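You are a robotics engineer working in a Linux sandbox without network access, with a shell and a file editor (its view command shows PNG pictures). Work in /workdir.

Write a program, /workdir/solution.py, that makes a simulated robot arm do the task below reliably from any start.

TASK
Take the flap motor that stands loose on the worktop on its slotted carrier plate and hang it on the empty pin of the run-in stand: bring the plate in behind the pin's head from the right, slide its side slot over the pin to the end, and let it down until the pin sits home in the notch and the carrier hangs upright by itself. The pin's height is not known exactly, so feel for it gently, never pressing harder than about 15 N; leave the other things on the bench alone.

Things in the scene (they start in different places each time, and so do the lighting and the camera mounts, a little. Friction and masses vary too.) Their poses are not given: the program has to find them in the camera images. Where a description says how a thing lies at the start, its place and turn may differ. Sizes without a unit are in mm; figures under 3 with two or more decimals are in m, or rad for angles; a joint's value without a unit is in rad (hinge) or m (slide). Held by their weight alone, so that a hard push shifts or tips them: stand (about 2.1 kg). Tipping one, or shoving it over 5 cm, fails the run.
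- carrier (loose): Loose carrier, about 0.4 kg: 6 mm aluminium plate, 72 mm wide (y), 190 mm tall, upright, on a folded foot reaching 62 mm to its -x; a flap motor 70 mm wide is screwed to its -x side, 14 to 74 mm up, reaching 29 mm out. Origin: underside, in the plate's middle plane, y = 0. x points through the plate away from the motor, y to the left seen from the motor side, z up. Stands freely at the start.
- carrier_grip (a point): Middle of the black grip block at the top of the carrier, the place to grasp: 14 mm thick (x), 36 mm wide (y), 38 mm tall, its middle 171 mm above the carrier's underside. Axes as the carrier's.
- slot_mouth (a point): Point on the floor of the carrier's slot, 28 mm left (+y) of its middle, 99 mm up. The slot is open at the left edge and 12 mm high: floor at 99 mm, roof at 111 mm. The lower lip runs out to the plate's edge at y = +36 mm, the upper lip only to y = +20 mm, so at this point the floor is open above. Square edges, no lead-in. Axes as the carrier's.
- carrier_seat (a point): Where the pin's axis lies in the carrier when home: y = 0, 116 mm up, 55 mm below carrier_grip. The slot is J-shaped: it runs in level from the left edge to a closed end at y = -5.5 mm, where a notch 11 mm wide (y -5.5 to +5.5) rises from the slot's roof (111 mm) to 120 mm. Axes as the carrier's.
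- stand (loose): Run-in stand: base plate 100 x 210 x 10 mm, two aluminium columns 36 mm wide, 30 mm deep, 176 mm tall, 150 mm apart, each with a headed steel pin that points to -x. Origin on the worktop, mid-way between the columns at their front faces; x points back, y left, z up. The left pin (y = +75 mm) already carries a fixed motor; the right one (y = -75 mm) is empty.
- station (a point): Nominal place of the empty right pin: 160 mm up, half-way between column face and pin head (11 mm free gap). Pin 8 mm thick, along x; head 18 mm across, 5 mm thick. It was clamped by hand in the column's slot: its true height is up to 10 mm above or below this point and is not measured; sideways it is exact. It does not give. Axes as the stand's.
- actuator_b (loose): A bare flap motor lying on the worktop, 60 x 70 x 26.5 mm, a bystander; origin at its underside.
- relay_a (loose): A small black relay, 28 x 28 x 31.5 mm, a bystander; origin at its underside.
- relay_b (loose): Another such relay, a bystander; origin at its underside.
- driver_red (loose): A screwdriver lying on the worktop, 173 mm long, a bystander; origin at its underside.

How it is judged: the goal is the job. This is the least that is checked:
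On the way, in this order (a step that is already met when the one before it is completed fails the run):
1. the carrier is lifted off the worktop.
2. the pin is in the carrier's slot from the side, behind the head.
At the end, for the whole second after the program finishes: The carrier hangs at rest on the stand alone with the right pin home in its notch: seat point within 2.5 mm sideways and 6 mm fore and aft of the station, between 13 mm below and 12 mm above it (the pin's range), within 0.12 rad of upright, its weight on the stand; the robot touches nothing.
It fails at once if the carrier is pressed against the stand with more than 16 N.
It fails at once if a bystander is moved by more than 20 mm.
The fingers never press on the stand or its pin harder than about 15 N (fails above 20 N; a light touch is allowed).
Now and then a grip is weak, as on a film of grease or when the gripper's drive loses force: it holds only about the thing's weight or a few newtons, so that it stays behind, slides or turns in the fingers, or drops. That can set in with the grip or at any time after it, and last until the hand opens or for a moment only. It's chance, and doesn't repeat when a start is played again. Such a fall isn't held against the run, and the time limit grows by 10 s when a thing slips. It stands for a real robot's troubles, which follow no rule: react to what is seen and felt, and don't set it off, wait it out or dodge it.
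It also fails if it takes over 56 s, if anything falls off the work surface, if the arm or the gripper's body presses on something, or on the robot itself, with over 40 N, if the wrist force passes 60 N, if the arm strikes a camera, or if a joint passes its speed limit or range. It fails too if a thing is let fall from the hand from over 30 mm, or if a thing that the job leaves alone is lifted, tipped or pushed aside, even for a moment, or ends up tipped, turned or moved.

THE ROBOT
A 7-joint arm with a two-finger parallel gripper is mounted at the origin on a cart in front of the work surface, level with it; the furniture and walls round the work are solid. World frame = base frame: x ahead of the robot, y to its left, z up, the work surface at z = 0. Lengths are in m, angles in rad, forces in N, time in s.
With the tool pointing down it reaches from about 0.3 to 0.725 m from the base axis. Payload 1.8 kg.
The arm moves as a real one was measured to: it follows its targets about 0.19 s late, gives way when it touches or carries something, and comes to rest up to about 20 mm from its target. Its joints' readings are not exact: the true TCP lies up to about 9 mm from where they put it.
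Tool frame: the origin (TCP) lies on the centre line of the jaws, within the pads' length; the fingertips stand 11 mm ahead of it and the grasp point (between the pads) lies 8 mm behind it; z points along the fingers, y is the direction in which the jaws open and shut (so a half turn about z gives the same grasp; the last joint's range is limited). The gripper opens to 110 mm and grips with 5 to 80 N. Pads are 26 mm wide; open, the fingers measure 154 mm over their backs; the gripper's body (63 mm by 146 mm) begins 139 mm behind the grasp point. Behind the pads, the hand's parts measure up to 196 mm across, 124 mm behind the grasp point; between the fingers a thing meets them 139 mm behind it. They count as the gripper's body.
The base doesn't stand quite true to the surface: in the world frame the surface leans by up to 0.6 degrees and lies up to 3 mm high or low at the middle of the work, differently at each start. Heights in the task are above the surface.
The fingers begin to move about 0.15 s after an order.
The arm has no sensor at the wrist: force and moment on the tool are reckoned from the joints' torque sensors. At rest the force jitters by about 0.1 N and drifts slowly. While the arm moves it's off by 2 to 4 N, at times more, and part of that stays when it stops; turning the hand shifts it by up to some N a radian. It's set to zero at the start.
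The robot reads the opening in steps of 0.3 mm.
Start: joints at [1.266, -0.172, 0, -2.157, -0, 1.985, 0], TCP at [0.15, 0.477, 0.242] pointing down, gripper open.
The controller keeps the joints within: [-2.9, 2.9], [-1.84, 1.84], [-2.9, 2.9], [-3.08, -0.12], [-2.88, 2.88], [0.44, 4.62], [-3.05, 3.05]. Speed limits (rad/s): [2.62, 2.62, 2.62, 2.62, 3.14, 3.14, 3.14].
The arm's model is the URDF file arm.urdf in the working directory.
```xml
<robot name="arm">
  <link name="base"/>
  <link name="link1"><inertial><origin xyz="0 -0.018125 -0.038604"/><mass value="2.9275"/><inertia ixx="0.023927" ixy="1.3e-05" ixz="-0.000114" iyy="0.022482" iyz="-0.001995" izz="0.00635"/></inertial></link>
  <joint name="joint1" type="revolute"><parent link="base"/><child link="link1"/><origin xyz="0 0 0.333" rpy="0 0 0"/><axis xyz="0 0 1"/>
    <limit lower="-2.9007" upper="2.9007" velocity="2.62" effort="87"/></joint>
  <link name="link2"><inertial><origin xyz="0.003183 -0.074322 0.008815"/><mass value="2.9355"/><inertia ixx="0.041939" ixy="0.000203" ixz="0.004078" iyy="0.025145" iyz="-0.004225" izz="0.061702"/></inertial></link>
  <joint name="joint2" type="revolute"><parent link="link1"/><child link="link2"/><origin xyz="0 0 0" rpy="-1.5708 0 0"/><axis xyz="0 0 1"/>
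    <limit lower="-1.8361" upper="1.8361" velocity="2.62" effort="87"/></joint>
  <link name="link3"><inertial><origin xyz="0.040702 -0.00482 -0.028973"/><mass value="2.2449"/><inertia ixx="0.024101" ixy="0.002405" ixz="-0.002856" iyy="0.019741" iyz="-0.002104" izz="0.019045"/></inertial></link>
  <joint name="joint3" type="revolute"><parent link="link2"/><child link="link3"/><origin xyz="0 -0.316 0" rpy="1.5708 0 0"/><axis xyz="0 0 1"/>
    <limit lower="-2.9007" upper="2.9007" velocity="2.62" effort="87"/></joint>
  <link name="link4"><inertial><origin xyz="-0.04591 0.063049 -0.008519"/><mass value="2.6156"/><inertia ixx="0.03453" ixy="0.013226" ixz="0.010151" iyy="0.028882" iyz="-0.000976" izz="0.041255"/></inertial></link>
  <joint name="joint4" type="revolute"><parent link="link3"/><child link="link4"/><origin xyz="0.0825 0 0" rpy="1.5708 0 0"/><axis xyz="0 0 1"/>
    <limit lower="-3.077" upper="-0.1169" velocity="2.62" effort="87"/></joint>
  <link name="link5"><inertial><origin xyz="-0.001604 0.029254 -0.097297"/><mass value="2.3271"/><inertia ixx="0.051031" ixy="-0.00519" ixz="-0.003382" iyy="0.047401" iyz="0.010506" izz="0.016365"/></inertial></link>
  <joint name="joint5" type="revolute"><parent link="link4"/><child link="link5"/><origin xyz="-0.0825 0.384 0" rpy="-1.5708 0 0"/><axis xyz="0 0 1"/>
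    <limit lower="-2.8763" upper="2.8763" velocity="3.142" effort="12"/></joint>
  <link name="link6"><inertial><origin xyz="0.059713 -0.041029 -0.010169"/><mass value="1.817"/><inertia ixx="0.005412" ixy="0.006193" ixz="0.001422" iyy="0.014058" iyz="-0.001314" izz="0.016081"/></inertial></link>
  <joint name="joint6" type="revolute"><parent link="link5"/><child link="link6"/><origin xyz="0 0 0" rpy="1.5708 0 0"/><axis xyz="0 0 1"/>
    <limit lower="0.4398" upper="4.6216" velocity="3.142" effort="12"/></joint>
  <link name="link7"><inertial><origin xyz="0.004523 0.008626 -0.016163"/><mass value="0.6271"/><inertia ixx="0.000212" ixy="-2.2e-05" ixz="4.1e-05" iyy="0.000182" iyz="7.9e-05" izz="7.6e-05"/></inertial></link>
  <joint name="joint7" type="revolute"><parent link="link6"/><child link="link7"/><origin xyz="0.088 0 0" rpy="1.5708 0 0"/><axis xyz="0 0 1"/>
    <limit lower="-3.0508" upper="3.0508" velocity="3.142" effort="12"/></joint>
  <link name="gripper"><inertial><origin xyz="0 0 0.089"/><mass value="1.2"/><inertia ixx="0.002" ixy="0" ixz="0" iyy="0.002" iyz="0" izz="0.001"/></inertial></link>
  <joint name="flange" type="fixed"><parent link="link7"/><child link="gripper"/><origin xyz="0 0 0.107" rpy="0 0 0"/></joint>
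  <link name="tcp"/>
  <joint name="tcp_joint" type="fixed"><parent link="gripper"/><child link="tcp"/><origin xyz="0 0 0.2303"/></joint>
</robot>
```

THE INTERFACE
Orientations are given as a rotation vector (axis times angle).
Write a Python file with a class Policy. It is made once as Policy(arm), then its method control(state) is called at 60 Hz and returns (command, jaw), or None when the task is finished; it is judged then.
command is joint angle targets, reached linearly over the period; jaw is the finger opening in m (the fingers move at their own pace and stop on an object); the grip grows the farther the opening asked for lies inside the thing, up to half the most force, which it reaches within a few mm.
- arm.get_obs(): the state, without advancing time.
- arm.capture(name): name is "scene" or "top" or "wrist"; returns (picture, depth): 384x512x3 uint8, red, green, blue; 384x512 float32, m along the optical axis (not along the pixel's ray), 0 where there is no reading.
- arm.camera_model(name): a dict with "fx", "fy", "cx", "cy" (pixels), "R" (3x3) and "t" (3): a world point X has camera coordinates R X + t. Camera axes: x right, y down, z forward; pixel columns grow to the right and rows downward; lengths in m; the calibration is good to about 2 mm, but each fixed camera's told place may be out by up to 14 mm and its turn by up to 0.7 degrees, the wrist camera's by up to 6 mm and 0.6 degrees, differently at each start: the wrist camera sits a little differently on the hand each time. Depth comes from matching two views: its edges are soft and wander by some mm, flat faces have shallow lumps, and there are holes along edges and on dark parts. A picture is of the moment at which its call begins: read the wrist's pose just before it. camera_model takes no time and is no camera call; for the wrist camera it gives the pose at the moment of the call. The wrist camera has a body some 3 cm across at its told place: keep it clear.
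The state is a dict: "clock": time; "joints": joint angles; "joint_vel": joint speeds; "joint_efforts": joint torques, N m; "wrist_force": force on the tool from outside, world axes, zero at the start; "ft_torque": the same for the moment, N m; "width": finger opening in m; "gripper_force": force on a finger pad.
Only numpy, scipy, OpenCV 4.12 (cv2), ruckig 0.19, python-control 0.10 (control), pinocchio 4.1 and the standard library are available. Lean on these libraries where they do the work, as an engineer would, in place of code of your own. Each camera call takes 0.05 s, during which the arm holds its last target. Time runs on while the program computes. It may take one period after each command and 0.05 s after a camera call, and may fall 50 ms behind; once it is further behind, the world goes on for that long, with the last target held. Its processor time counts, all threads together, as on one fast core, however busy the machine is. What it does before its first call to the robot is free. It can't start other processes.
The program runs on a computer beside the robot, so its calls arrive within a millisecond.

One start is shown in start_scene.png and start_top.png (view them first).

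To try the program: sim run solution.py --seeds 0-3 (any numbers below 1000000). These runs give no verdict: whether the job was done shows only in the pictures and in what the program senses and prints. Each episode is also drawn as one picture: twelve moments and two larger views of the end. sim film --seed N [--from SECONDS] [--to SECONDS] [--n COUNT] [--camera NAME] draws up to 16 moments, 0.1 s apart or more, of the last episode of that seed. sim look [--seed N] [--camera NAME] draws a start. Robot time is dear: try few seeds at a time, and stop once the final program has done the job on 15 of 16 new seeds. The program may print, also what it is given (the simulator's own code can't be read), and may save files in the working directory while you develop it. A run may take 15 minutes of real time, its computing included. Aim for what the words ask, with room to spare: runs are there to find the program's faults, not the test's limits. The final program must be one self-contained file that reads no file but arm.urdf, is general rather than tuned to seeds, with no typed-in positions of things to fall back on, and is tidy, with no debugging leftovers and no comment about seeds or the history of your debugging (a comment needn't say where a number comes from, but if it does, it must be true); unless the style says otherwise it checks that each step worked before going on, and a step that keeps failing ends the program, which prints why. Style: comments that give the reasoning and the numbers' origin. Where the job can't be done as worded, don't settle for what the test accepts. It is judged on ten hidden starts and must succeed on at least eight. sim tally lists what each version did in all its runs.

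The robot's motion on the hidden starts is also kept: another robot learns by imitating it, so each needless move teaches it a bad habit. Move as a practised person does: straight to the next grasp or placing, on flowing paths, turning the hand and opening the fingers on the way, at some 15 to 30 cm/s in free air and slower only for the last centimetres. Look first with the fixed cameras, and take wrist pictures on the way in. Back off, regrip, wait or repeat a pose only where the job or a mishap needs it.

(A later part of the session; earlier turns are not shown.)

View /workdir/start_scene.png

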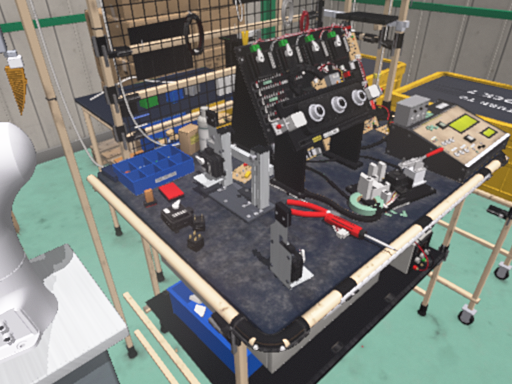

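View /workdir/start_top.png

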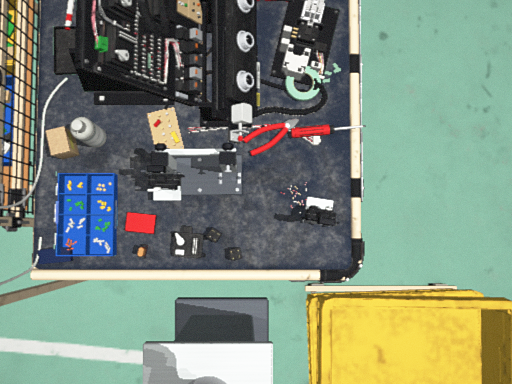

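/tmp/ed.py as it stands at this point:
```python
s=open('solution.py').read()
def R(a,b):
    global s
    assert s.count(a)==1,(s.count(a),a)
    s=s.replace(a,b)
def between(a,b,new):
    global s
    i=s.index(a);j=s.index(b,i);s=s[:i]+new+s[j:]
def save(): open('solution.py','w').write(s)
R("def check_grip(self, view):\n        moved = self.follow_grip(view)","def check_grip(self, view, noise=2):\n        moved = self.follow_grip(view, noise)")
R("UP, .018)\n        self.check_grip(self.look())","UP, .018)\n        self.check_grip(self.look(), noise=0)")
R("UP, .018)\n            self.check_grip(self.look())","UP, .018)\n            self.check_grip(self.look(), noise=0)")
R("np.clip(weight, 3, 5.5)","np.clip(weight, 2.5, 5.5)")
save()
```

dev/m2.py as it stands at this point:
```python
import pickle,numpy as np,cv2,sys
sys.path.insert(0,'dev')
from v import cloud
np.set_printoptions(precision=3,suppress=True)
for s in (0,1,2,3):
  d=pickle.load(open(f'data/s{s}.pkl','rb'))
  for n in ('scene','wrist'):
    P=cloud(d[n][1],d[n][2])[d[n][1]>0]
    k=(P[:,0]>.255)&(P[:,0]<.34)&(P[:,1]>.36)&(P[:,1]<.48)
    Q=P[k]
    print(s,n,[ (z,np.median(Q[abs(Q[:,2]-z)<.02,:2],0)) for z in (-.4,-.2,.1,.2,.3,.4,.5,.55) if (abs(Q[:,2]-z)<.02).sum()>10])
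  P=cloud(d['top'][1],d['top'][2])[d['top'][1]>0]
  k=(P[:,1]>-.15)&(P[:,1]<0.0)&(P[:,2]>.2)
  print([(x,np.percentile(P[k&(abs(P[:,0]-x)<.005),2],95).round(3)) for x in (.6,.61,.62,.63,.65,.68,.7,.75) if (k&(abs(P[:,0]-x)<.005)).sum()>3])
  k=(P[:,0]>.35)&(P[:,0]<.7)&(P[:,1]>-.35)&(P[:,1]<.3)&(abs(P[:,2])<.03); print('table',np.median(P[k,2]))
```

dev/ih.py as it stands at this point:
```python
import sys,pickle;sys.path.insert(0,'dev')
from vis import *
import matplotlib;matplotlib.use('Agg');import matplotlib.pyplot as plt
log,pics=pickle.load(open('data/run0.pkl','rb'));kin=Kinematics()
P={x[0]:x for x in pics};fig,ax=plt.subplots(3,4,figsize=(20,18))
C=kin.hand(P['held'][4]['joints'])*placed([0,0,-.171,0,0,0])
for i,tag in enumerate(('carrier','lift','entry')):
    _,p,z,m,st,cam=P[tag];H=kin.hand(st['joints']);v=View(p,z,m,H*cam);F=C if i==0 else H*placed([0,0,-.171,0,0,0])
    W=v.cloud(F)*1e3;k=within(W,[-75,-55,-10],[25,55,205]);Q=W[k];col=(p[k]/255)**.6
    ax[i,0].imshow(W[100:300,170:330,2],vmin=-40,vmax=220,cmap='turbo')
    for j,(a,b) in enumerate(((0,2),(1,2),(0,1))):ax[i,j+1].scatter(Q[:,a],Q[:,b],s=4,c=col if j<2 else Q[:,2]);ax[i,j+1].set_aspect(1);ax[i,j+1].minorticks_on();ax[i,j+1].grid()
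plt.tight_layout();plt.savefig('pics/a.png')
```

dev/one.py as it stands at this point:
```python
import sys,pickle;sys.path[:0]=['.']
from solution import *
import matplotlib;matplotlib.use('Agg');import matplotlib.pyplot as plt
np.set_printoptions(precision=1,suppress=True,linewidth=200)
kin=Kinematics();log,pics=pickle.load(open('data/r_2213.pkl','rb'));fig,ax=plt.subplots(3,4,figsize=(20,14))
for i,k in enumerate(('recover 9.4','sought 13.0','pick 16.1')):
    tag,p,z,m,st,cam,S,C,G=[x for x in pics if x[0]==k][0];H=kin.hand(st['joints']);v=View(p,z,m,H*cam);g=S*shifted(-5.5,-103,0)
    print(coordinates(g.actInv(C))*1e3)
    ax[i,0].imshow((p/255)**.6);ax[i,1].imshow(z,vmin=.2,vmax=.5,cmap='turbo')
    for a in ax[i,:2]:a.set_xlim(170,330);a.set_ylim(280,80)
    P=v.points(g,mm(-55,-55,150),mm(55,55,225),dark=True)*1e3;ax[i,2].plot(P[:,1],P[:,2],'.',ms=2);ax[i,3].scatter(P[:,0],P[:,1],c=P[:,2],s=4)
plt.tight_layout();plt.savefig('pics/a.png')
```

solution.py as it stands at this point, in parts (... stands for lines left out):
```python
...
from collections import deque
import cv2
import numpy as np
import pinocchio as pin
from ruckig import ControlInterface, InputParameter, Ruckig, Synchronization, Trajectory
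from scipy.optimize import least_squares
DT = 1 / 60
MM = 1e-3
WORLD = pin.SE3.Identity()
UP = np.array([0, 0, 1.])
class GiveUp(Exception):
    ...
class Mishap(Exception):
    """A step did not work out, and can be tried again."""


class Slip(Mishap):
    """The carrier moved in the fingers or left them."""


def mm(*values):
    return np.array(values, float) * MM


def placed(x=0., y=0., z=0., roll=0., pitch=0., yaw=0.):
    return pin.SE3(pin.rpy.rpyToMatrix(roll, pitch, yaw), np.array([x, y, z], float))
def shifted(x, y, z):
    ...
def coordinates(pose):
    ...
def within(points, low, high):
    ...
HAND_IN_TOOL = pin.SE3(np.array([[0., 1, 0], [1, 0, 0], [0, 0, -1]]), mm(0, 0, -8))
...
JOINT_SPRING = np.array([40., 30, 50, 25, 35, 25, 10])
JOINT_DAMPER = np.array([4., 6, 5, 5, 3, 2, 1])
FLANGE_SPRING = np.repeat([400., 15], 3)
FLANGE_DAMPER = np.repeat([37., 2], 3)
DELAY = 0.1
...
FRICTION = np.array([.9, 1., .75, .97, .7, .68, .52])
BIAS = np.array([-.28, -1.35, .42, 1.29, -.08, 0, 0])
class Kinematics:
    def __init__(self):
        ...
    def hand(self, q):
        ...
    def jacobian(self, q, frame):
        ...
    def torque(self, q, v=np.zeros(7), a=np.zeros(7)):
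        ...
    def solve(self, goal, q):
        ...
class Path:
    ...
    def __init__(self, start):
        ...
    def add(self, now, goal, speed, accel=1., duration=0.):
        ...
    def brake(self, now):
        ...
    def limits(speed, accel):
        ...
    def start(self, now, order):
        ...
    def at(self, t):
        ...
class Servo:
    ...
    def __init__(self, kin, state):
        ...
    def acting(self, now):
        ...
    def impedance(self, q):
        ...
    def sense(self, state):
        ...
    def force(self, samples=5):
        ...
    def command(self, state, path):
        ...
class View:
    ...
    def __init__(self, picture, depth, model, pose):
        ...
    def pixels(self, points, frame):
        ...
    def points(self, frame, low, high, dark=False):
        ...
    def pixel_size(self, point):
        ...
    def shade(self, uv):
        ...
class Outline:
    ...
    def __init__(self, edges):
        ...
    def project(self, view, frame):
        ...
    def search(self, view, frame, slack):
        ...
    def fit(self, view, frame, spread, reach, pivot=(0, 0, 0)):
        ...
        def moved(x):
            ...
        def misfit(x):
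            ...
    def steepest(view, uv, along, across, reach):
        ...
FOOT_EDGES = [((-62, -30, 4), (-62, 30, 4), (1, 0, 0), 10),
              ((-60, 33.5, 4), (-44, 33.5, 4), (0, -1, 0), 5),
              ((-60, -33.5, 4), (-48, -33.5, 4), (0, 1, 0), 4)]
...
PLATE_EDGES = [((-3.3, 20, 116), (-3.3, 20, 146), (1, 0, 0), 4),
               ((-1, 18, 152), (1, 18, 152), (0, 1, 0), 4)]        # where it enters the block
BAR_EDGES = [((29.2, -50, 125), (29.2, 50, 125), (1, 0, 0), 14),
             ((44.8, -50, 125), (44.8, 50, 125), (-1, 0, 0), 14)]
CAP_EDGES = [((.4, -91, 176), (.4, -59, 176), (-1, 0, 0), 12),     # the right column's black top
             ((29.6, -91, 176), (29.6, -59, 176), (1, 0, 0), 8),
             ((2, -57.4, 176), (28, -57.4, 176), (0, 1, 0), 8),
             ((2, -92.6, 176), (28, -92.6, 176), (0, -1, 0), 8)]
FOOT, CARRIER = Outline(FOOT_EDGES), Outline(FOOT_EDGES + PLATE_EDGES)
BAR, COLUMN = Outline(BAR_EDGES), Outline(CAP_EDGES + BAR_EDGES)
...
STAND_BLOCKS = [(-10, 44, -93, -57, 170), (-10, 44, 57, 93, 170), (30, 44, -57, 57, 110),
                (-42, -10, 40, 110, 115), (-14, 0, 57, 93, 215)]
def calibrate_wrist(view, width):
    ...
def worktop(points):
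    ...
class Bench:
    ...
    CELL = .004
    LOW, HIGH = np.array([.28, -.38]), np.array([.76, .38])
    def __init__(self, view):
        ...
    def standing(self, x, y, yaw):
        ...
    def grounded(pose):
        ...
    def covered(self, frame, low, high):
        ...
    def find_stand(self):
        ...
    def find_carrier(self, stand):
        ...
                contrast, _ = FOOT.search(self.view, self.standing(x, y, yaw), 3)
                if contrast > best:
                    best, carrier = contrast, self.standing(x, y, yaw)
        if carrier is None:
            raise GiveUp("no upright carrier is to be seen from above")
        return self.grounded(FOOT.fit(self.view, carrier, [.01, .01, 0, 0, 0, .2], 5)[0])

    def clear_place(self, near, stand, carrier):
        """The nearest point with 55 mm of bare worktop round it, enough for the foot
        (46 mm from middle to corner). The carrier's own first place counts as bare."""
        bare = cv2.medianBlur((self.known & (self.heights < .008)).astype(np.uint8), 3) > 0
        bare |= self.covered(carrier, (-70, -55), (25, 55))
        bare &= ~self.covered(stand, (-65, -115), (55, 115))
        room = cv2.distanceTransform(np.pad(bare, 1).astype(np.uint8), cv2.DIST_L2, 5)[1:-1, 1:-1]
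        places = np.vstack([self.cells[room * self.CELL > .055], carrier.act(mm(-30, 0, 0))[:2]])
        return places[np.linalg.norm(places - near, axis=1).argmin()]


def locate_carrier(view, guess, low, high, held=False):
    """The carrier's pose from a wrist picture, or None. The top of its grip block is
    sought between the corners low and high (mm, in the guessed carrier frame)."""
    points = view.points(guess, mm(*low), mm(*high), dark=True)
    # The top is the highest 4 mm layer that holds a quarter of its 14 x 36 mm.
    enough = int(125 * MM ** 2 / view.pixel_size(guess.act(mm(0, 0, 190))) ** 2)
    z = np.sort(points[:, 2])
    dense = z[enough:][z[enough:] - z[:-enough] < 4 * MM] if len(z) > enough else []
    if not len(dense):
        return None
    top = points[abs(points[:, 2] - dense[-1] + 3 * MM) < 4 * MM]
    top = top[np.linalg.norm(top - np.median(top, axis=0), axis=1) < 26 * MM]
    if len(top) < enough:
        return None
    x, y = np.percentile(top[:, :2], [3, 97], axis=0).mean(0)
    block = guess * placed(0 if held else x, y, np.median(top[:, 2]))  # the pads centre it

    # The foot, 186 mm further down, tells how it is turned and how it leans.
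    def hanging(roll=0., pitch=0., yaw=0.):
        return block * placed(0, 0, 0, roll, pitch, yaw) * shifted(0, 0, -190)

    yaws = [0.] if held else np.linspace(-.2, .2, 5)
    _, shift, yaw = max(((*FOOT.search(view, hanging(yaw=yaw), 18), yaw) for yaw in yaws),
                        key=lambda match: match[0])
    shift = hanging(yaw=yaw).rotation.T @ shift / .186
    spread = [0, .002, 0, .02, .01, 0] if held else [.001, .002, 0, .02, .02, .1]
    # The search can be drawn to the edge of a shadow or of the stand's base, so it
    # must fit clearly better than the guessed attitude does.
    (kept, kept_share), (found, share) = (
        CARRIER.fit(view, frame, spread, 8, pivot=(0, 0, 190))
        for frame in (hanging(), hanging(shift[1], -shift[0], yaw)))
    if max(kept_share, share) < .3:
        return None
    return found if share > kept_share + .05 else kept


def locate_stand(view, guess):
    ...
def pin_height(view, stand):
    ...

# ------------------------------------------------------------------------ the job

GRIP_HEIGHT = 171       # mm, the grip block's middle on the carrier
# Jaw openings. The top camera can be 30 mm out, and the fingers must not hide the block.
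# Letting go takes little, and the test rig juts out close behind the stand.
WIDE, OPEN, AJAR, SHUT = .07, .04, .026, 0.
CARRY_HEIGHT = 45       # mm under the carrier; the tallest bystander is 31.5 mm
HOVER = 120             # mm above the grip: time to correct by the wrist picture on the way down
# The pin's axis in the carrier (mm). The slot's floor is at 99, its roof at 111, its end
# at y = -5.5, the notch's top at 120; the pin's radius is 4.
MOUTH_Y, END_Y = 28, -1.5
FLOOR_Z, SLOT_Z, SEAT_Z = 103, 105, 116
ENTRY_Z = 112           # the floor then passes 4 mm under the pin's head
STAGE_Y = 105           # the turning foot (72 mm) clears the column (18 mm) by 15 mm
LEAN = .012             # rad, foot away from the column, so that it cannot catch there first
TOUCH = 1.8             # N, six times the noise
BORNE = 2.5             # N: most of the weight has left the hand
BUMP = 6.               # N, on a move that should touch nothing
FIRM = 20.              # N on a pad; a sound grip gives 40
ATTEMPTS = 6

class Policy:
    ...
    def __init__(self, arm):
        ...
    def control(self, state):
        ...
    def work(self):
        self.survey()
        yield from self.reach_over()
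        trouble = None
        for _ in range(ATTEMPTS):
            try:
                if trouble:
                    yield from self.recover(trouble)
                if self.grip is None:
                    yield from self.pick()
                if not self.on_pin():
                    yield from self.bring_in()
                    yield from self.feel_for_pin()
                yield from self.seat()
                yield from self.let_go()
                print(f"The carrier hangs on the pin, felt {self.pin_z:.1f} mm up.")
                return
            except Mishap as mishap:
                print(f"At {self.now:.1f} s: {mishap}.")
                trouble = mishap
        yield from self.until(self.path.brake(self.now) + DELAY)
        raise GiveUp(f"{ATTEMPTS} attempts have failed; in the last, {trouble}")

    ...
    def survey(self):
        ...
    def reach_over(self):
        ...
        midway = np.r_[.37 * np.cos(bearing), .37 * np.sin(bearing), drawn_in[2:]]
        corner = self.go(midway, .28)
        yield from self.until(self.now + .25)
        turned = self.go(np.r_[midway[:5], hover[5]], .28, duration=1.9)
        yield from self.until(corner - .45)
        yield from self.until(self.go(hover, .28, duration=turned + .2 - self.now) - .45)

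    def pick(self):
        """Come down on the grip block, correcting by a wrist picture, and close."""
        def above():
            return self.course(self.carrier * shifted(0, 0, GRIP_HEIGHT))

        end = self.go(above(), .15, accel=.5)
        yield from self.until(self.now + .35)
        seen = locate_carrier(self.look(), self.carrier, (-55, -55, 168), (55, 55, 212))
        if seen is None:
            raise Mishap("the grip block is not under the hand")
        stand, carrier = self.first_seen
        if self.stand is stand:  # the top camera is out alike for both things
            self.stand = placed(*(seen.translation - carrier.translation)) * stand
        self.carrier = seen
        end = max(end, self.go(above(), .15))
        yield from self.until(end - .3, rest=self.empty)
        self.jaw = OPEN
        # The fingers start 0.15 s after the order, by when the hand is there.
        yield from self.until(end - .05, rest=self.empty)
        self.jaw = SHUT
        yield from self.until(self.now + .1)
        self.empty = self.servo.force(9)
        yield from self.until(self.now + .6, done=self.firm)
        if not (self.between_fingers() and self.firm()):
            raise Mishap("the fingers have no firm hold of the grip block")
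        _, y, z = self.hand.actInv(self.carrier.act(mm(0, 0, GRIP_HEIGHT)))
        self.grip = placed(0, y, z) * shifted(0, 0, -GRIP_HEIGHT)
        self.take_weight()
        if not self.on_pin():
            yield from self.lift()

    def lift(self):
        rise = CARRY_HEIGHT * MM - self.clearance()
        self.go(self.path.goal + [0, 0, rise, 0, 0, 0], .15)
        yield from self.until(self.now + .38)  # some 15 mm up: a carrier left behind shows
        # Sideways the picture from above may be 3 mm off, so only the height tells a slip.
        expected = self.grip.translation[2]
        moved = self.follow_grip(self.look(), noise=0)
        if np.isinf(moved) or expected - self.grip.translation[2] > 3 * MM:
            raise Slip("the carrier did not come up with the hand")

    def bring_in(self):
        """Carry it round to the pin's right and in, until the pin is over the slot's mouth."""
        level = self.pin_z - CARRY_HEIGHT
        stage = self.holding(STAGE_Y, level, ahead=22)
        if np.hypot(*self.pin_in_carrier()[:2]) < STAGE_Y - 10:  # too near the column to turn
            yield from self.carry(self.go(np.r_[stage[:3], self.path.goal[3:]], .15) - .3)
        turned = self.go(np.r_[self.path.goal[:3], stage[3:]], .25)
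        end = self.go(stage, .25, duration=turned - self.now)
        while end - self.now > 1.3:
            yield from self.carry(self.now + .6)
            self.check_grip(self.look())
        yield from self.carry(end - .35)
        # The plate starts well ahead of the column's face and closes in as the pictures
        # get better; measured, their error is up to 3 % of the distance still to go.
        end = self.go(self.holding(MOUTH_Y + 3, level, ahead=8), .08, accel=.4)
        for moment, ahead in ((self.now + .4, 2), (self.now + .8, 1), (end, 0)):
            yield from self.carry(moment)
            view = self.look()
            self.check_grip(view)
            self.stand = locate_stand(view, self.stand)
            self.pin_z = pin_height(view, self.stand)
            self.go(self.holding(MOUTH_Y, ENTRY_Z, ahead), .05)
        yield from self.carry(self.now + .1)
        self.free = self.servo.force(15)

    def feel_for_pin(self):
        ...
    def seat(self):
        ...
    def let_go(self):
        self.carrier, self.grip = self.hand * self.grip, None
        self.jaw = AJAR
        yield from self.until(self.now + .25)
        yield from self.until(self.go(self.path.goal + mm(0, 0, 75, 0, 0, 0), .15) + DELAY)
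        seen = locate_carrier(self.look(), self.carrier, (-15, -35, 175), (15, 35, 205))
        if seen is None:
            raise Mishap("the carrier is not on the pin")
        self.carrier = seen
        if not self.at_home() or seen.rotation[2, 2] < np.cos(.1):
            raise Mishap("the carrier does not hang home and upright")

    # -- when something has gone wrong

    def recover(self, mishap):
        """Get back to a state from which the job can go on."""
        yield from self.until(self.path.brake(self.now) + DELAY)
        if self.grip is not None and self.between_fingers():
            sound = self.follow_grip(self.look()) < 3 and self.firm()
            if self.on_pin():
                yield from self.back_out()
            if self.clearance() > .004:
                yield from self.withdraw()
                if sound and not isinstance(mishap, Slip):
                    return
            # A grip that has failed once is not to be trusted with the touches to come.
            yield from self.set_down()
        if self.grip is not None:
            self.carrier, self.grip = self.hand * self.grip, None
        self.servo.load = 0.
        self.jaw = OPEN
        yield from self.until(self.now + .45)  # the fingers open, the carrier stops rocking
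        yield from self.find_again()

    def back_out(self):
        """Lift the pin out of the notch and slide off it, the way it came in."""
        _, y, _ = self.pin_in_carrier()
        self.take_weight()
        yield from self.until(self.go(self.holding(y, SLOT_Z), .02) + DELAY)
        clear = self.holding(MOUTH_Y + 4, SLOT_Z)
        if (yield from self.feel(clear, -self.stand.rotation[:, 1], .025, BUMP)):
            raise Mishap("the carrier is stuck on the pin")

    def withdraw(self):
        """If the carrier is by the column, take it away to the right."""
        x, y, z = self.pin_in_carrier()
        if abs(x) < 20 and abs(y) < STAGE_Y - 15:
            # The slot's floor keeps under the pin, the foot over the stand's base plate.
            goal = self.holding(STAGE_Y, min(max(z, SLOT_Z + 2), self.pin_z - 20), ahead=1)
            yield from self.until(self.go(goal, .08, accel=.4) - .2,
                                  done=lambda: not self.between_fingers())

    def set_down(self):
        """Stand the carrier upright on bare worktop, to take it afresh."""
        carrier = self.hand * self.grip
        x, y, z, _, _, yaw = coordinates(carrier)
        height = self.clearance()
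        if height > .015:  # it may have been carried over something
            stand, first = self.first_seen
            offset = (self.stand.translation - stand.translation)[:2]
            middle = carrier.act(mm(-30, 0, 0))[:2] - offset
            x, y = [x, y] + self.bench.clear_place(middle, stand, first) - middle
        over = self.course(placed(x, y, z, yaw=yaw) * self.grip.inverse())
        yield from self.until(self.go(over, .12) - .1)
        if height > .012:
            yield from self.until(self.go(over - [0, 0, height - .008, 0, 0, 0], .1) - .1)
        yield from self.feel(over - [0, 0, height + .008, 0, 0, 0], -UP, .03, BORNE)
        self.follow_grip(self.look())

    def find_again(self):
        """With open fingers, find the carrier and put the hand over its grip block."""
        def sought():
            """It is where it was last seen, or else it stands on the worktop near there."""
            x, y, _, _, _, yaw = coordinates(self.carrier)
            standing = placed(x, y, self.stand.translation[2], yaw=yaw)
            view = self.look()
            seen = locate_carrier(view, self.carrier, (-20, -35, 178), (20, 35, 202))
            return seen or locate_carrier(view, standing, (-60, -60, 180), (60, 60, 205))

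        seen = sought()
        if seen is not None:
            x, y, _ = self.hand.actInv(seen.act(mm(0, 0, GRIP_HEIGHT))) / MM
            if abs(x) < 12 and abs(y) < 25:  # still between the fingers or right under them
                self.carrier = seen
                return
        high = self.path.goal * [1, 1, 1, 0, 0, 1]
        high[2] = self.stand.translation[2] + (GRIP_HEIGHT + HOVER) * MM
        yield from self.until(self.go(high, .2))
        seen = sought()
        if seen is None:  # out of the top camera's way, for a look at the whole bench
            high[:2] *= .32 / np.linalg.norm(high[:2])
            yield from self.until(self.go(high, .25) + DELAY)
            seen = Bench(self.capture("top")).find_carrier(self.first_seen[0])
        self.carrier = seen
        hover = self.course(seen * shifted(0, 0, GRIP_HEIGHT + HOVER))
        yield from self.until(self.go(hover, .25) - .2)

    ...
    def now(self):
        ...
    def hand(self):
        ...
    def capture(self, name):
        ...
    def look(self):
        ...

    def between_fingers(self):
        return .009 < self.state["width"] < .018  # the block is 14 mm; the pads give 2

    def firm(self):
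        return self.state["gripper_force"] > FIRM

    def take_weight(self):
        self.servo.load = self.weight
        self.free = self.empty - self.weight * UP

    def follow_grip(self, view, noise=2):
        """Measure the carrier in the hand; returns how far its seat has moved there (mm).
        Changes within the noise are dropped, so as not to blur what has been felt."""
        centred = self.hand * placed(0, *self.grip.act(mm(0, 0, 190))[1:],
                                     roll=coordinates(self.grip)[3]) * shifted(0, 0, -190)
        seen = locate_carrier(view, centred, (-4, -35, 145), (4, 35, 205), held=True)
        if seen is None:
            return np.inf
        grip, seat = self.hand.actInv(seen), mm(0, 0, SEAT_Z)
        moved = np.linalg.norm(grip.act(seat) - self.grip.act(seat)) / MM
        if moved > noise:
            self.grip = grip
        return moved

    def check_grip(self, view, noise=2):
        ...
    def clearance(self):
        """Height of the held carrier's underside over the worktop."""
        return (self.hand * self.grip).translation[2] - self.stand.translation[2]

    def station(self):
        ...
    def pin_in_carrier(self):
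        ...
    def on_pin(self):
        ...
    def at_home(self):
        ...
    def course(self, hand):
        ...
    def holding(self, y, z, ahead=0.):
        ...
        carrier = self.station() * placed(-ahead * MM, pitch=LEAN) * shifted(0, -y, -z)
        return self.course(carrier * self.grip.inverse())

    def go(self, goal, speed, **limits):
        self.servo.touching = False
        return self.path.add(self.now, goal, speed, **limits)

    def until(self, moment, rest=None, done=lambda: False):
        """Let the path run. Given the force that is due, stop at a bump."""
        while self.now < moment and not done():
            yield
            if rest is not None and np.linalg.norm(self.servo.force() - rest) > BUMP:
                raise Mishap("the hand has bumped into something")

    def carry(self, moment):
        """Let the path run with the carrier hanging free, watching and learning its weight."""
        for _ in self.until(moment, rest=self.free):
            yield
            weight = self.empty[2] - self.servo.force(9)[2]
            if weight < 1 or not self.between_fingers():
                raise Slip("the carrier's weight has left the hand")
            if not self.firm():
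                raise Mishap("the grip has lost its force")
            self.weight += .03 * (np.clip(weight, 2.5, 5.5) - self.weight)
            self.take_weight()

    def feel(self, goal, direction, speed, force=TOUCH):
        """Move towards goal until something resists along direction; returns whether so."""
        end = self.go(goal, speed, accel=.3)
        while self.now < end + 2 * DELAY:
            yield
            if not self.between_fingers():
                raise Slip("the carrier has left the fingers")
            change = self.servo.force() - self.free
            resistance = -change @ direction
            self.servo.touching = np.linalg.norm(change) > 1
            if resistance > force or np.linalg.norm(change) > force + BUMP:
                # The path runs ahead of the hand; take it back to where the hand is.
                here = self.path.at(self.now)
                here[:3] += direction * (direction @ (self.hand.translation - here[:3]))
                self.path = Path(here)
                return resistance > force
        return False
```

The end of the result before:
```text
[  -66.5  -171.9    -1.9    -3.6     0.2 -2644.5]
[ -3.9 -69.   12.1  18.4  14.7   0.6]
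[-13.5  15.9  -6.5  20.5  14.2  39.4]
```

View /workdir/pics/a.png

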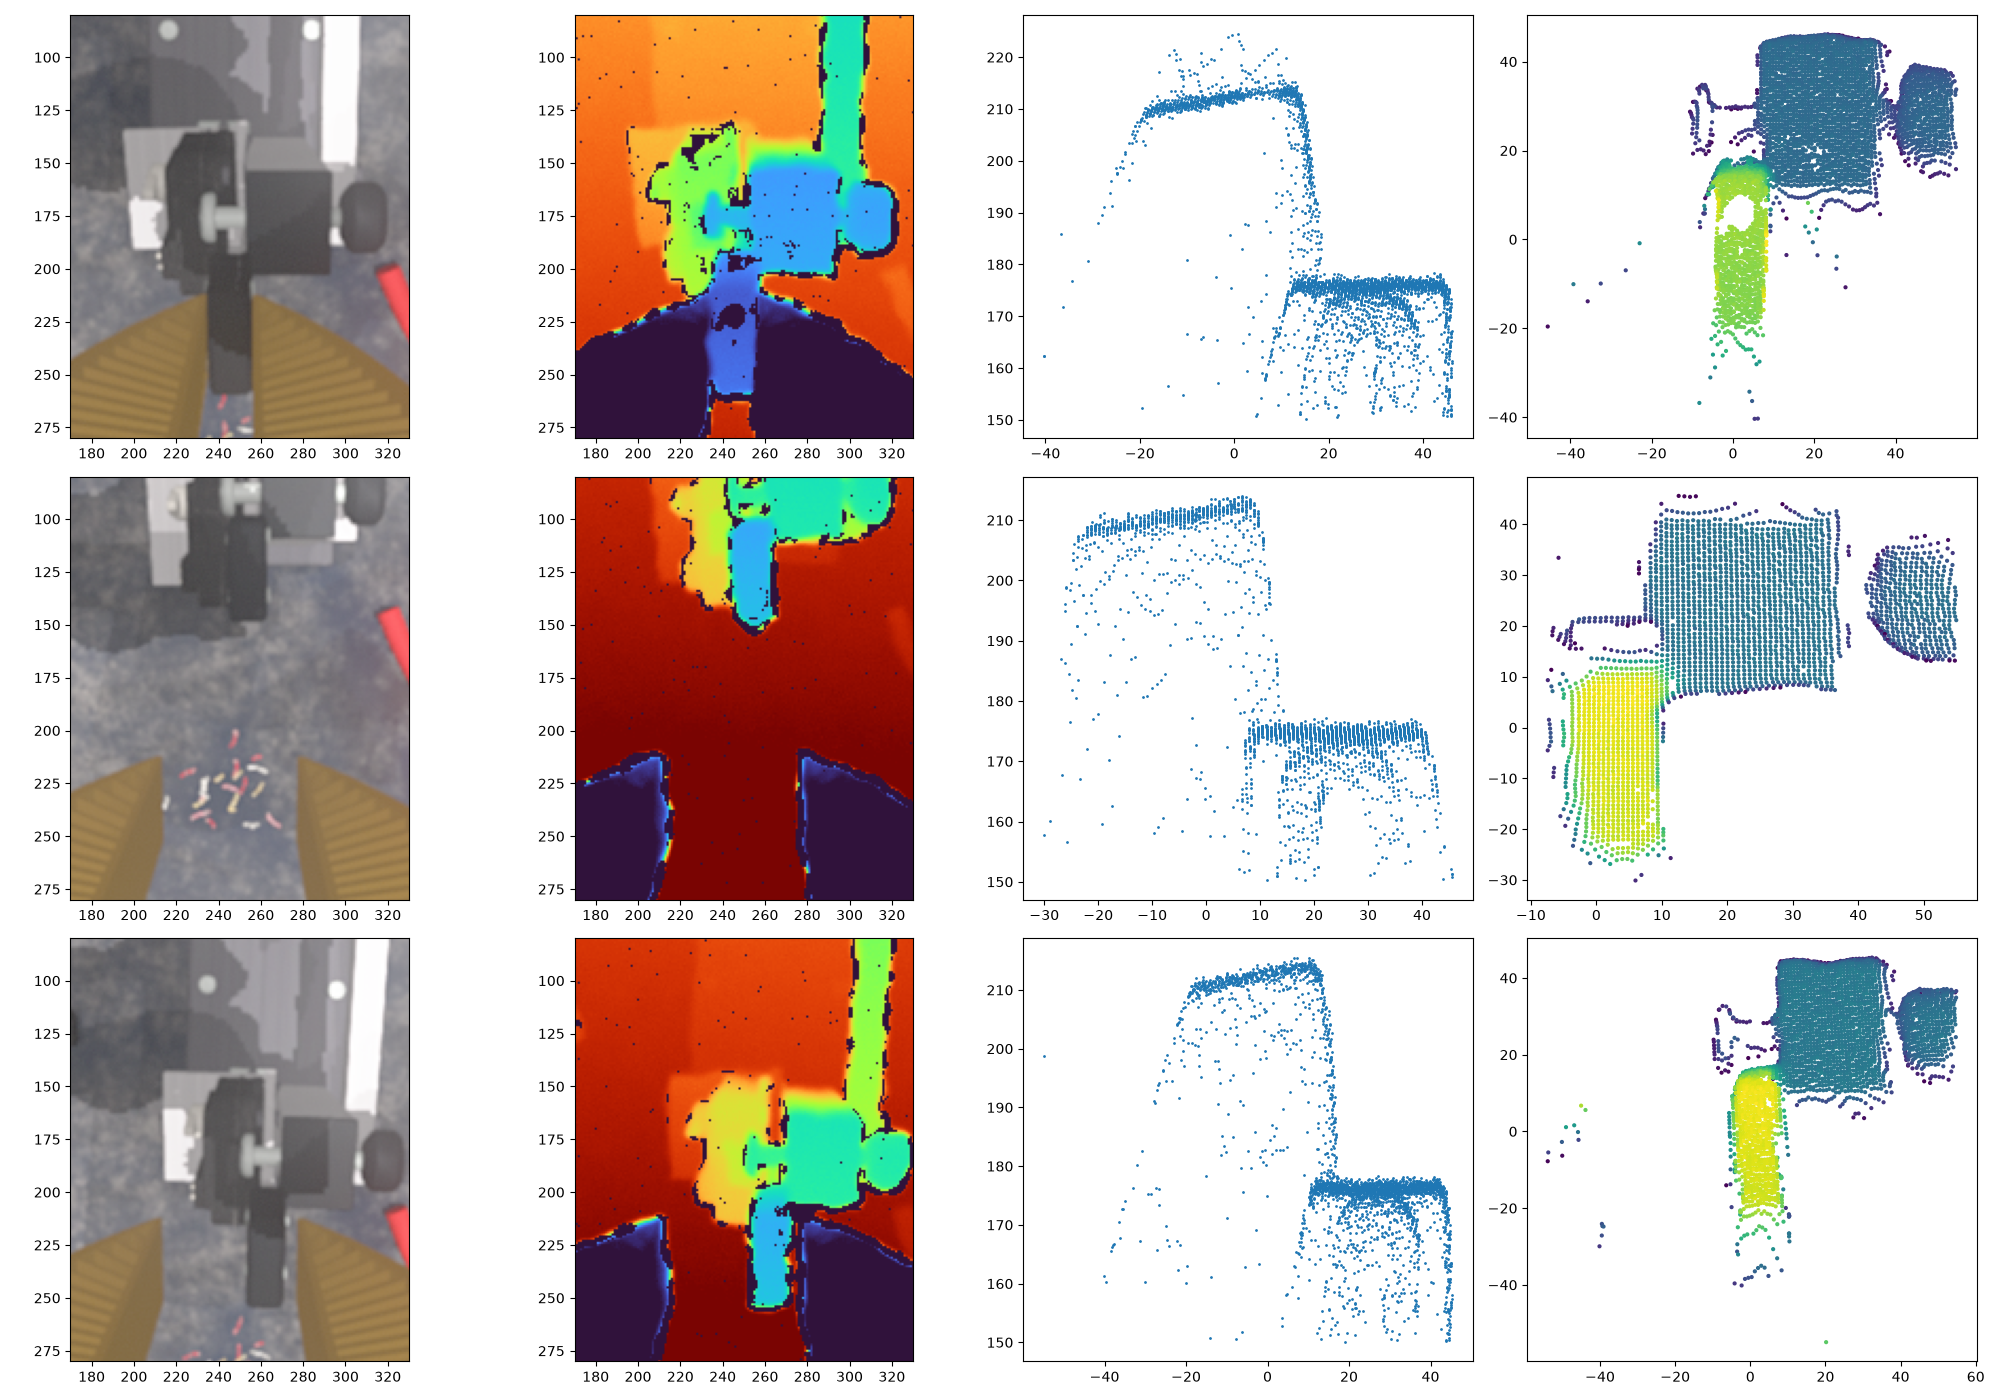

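```bash
cd /workdir; cat /tmp/h.py - > /tmp/ed.py <<'E'
between("    def clear_place","    # The top is the highest",'''    def clutter(self, stand, carrier):
        """Cells that hold something over 9 mm high, apart from stand and carrier."""
        raised = cv2.medianBlur((self.heights > .009).astype(np.uint8), 3) > 0
        return (raised & ~self.covered(carrier, (-66, -52), (22, 52))
                & ~self.covered(stand, (-68, -118), (60, 125)))

    def low_way(self, start, end, stand, carrier):
        """Whether the foot, turning within 72 mm of this line, passes over no bystander."""
        tall = cv2.dilate((self.heights > .1).astype(np.uint8), np.ones((11, 11))) > 0
        things = self.cells[self.clutter(stand, carrier) & ~tall]  # the rig juts out overhead
        line = np.linspace(start, end, 30)
        return not (np.linalg.norm(things[:, None] - line, axis=2) < .085).any()

    def clear_place(self, near, stand, carrier):
        """The nearest point with 55 mm of bare worktop round it, enough for the foot
        (46 mm from middle to corner). The carrier's first place is always one."""
        bare = cv2.medianBlur(self.known.astype(np.uint8), 5) > 0
        bare |= self.covered(carrier, (-66, -52), (22, 52))
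        bare &= ~self.clutter(stand, carrier) & ~self.covered(stand, (-68, -118), (60, 125))
        room = cv2.distanceTransform(np.pad(bare, 1).astype(np.uint8), cv2.DIST_L2, 5)[1:-1, 1:-1]
        places = np.vstack([self.cells[room * self.CELL > .055], carrier.act(mm(-30, 0, 0))[:2]])
        return places[np.linalg.norm(places - near, axis=1).argmin()]


def locate_carrier(view, guess, low, high, stand, held=False):
    """The carrier's pose from a wrist picture, or None. The top of its grip block is
    sought between the corners low and high (mm, in the guessed carrier frame)."""
    points = view.points(guess, mm(*low), mm(*high), dark=True)
    # The column's top and the knob behind it are black too, and nearly as high.
    into = stand.actInv(guess)
    points = points[~within(points @ into.rotation.T + into.translation,
                            mm(-3, -100, 0), mm(55, -50, 186))]
''')
between("    x, y = np.percentile(top","    spread = [0, .002",'''    x, y = np.percentile(top[:, :2], [3, 97], axis=0).mean(0)
    block = guess * placed(0 if held else x, y, np.median(top[:, 2]))  # the pads centre it
    slope = np.polyfit(top[:, 1], top[:, 2], 1)[0]
    slope = slope if abs(slope) > .06 else 0.  # less is lost in the depth's lumps

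    # The foot, 186 mm further down, tells how it is turned and how it leans.
    def hanging(roll=0., pitch=0., yaw=0.):
        return block * placed(0, 0, 0, roll, pitch, yaw) * shifted(0, 0, -190)

    yaws = [0.] if held else np.linspace(-.3, .3, 7)
    _, shift, yaw = max(((*FOOT.search(view, hanging(slope, 0, yaw), 18), yaw) for yaw in yaws),
                        key=lambda match: match[0])
    shift = hanging(yaw=yaw).rotation.T @ shift / .186
''')
R("hanging(shift[1], -shift[0], yaw)","hanging(slope + shift[1], -shift[0], yaw)")
R("max(kept_share, share) < .3","max(kept_share, share) < .45")
R("CARRY_HEIGHT = 45       # mm under the carrier; the tallest bystander is 31.5 mm",
'''# Room under the carrier, mm. It goes low where the way is bare, so that if it slips it has
# not far to fall: over the stand's 10 mm base only, or else over the 31.5 mm relays too.
LOW_CARRY, HIGH_CARRY = 18, 45''')
between("    def pick(self):","        stand, carrier = self.first_seen",'''    def pick(self, speed):
        """Come down on the grip block, correcting by a wrist picture, and close."""
        def above():
            hand = self.carrier * shifted(0, 0, GRIP_HEIGHT)
            place = self.stand.actInv(hand.translation) / MM
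            if within(place[:2], (-35, -120), (60, -30)):  # fingertips 5 mm over the column
                hand = hand * shifted(0, 0, max(0, 176 + 5 + 19 - place[2]))
            return self.course(hand)

        end = self.go(above(), speed, accel=.5)
        yield from self.until(self.now + .35, rest=self.empty, bump=2 * BUMP)
        seen = locate_carrier(self.look(), self.carrier, (-55, -55, 168), (55, 55, 222), self.stand)
        if seen is None:
            raise Mishap("the grip block is not under the hand")
''')
R("        yield from self.until(self.now + .35, rest=self.empty, bump=2 * BUMP)","        yield from self.until(self.now + .35, rest=self.empty)")
R("yield from self.pick()","yield from self.pick(speed=.06 if trouble else .15)")
R('''        _, y, z = self.hand.actInv(self.carrier.act(mm(0, 0, GRIP_HEIGHT)))
        self.grip = placed(0, y, z) * shifted(0, 0, -GRIP_HEIGHT)
        self.take_weight()
        if not self.on_pin():
            yield from self.lift()
''','''        self.grip = self.centred(self.hand.actInv(self.carrier))
        self.take_weight()
        if not self.on_pin():
            yield from self.lift()
''')
R('''        rise = CARRY_HEIGHT * MM - self.clearance()
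''','''        rise = max(self.carry_height() * MM - self.clearance(), 8 * MM)
''')
R("# some 15 mm up: a carrier left behind shows","# by then a carrier left behind shows")
between("        level = self.pin_z - CARRY_HEIGHT","        turned = self.go(np.r_[self.path",'''        yield from self.withdraw(self.carry)
        stage = self.holding(STAGE_Y, self.pin_z - self.carry_height(), STAGE_AHEAD)
''')
R("        end = self.go(self.holding(MOUTH_Y + 3, level, ahead=8), .08, accel=.4)",
'''        self.go(self.holding(STAGE_Y, ENTRY_Z, STAGE_AHEAD), .1)
        end = self.go(self.holding(MOUTH_Y + 3, ENTRY_Z, ahead=8), .08, accel=.4)''')
R("STAGE_Y = 105           # the turning foot (72 mm) clears the column (18 mm) by 15 mm",
'''STAGE_Y = 105           # the turning foot (72 mm) clears the column (18 mm) by 15 mm
STAGE_AHEAD = 22        # and the turning fingers clear the test rig''')
R("(-15, -35, 175), (15, 35, 205))","(-15, -35, 175), (15, 35, 205), self.stand)")
between("    def recover(","    def back_out",'''    def recover(self, mishap):
        """Get back to a state from which the job can go on."""
        last = self.carrier if self.grip is None else self.hand * self.grip
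        yield from self.until(self.path.brake(self.now) + DELAY)
        if self.grip is not None and self.between_fingers():
            moved = self.follow_grip(self.look())
            if np.isfinite(moved):
                if self.on_pin():
                    yield from self.back_out()
                if self.clearance() < .004:
                    yield from self.set_down()
                elif self.borne_by_hand():
                    yield from self.withdraw(self.until)
                    if moved < 3 and self.firm() and not isinstance(mishap, Slip):
                        return
                    # A grip that has failed is not to be trusted with the touches to come.
                    yield from self.set_down()
                last = self.hand * self.grip
        self.carrier, self.grip, self.servo.load = last, None, 0.
        self.jaw = OPEN
        yield from self.until(self.now + .45)  # the fingers open, the carrier stops rocking
        yield from self.find_again()

''')
between("    def withdraw(self):","    def set_down",'''    def withdraw(self, wait):
        """If the carrier is too near the column to be turned, take it away to the right."""
        x, y, _ = self.station().actInv((self.hand * self.grip).translation) / MM
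        if np.hypot(x, y) < STAGE_Y - 15:
            under_pin = min(self.pin_in_carrier()[2] - SLOT_Z, 0)  # keeps the floor off the pin
            step = self.stand.rotation @ mm(0, -STAGE_Y - y, under_pin)
            yield from wait(self.go(self.path.goal + np.r_[step, 0, 0, 0], .1, accel=.5) - .2)

''')
R('''            stand, first = self.first_seen
            offset = (self.stand.translation - stand.translation)[:2]
            middle = carrier.act(mm(-30, 0, 0))[:2] - offset
            x, y = [x, y] + self.bench.clear_place(middle, stand, first) - middle
''','''            middle = self.on_map(carrier.act(mm(-30, 0, 0)))
            x, y = [x, y] + self.bench.clear_place(middle, *self.first_seen) - middle
''')
R("        if height > .015:  # it may have been carried over something","        if height > .006:  # it may have been carried over something")
between("        def sought():","        high = self.path.goal *",'''        def sought():
            """It is where it was last seen, or upright on whatever is below there."""
            x, y, _, _, _, yaw = coordinates(self.carrier)
            below = placed(x, y, self.stand.translation[2], yaw=yaw)
            view = self.look()
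            return (locate_carrier(view, self.carrier, (-20, -35, 178), (20, 35, 202), self.stand)
                    or locate_carrier(view, below, (-70, -70, 180), (70, 70, 250), self.stand))

        seen = sought()
        if seen is not None and not bumped:
            x, y, _ = self.hand.actInv(seen.act(mm(0, 0, GRIP_HEIGHT))) / MM
            if abs(x) < 10 and abs(y) < 25:  # still between the fingers or right under them
                self.carrier = seen
                return
''')
R("def find_again(self):","def find_again(self, bumped):")
R("yield from self.find_again()","yield from self.find_again(isinstance(mishap, Bump))")
R('''def mm(*values)''','''class Bump(Mishap):
    """A move that should have been free met something."""


def mm(*values)''')
R('''                raise Mishap("the hand has bumped into something")''','''                self.halt(np.eye(3))
                raise Bump("the hand has bumped into something")''')
between("                # The path runs ahead","                return resistance","                self.halt(np.outer(direction, direction))\n")
R("    def until(self, moment, rest=None",'''    def halt(self, axes):
        """Stop dead. The path runs ahead of the hand, so it is taken back to where the
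        hand is, along the axes that this matrix projects onto."""
        here = self.path.at(self.now)
        here[:3] += axes @ (self.hand.translation - here[:3])
        self.path = Path(here)

    def until(self, moment, rest=None''')
between("        centred = self.hand *","        if seen is None:\n            return np.inf",'''        seen = locate_carrier(view, self.hand * self.centred(self.grip),
                              (-4, -35, 155), (4, 35, 205), self.stand, held=True)
''')
R("    def take_weight(self):",'''    def borne_by_hand(self):
        return self.empty[2] - self.servo.force(9)[2] > .4 * self.weight

    @staticmethod
    def centred(grip):
        """The pads leave the carrier free only to slide and turn in their own plane."""
        _, y, z = grip.act(mm(0, 0, 190))
        return placed(0, y, z, roll=coordinates(grip)[3]) * shifted(0, 0, -190)

    def take_weight(self):''')
R('''            weight = self.empty[2] - self.servo.force(9)[2]
            if weight < 1 or not self.between_fingers():''','''            if not (self.borne_by_hand() and self.between_fingers()):''')
R("            self.weight += .03","            weight = self.empty[2] - self.servo.force(9)[2]\n            self.weight += .03")
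R('''        return (self.hand * self.grip).translation[2] - self.stand.translation[2]
''','''        return self.stand.actInv((self.hand * self.grip).translation)[2]

    def on_map(self, point):
        """Where a point is on the top camera's map, which is out as the stand was."""
        return (point - self.stand.translation + self.first_seen[0].translation)[:2]

    def carry_height(self):
        way = self.hand.translation, self.station().act(mm(-STAGE_AHEAD, -STAGE_Y, 0))
        bare = self.bench.low_way(*map(self.on_map, way), *self.first_seen)
        return LOW_CARRY if bare else HIGH_CARRY
''')
save()
E
python3 /tmp/ed.py
cat > dev/maps.py <<'E'
import sys,pickle,time;sys.path[:0]=['.']
from solution import *
ims=[]
for s in range(18):
    d=pickle.load(open(f'data/s{s}.pkl','rb'));P=lambda m:pin.SE3(m['R'],m['t']).inverse()
    p,z,m=d['top'];B=Bench(View(p,z,m,P(m)));S=B.find_stand();C=B.find_carrier(S);a,b=C.translation[:2],S.act(mm(-27,-180,0))[:2]
    t=time.process_time();ok=B.low_way(a,b,S,C);print(s,ok,round(time.process_time()-t,4),end='; ')
    im=cv2.applyColorMap(np.clip(B.heights/.04*255,0,255).astype('u1'),cv2.COLORMAP_BONE);im[B.clutter(S,C),2]=255
    im=cv2.resize(im[:110,:130],None,fx=3,fy=3,interpolation=0)
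    for q in (a,b):cv2.circle(im,tuple(((q-B.LOW)/B.CELL*3).astype(int)[::-1].tolist()),int(.072/B.CELL*3),(0,255,0) if ok else (0,255,255))
    ims.append(im[::-1,::-1])
cv2.imwrite('pics/a.png',np.vstack([np.hstack(ims[i:i+5]+[ims[0]*0]*(i+5-18)) for i in range(0,18,5)]))
kin=Kinematics();log,pics=pickle.load(open('data/r_2213.pkl','rb'));np.set_printoptions(precision=1,suppress=True)
for k in ('recover 9.4','sought 13.0','pick 16.1'):
    tag,p,z,m,st,cam,S,C,G=[x for x in pics if x[0]==k][0];v=View(p,z,m,kin.hand(st['joints'])*cam);g=S*shifted(-5.5,-103,0)
    t=time.process_time();r=locate_carrier(v,g,(-70,-70,180),(70,70,250),S);print(k,r and coordinates(g.actInv(r))*1e3,time.process_time()-t)
E
OMP_NUM_THREADS=1 python3 dev/maps.py
```

View /workdir/pics/a.png

```text
0 False 0.0041; 1 False 0.0044; 2 False 0.0045; 3 False 0.0039; 4 False 0.0041; 5 False 0.004; 6 True 0.0045; 7 False 0.0042; 8 False 0.0037; 9 False 0.0038; 10 True 0.0043; 11 False 0.0043; 12 False 0.0043; 13 False 0.0044; 14 False 0.0036; 15 False 0.0037; 16 False 0.0039; 17 False 0.0039; recover 9.4 [  3.   20.2  23.2 136.7 -10.5  26.8] 0.021384639000000094
sought 13.0 [  4.1  16.8  21.8 128.5  -0.7  15.5] 0.020438388000000085
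pick 16.1 [  3.   19.1  23.4 136.5  -8.6  21.2] 0.01838262700000004
```

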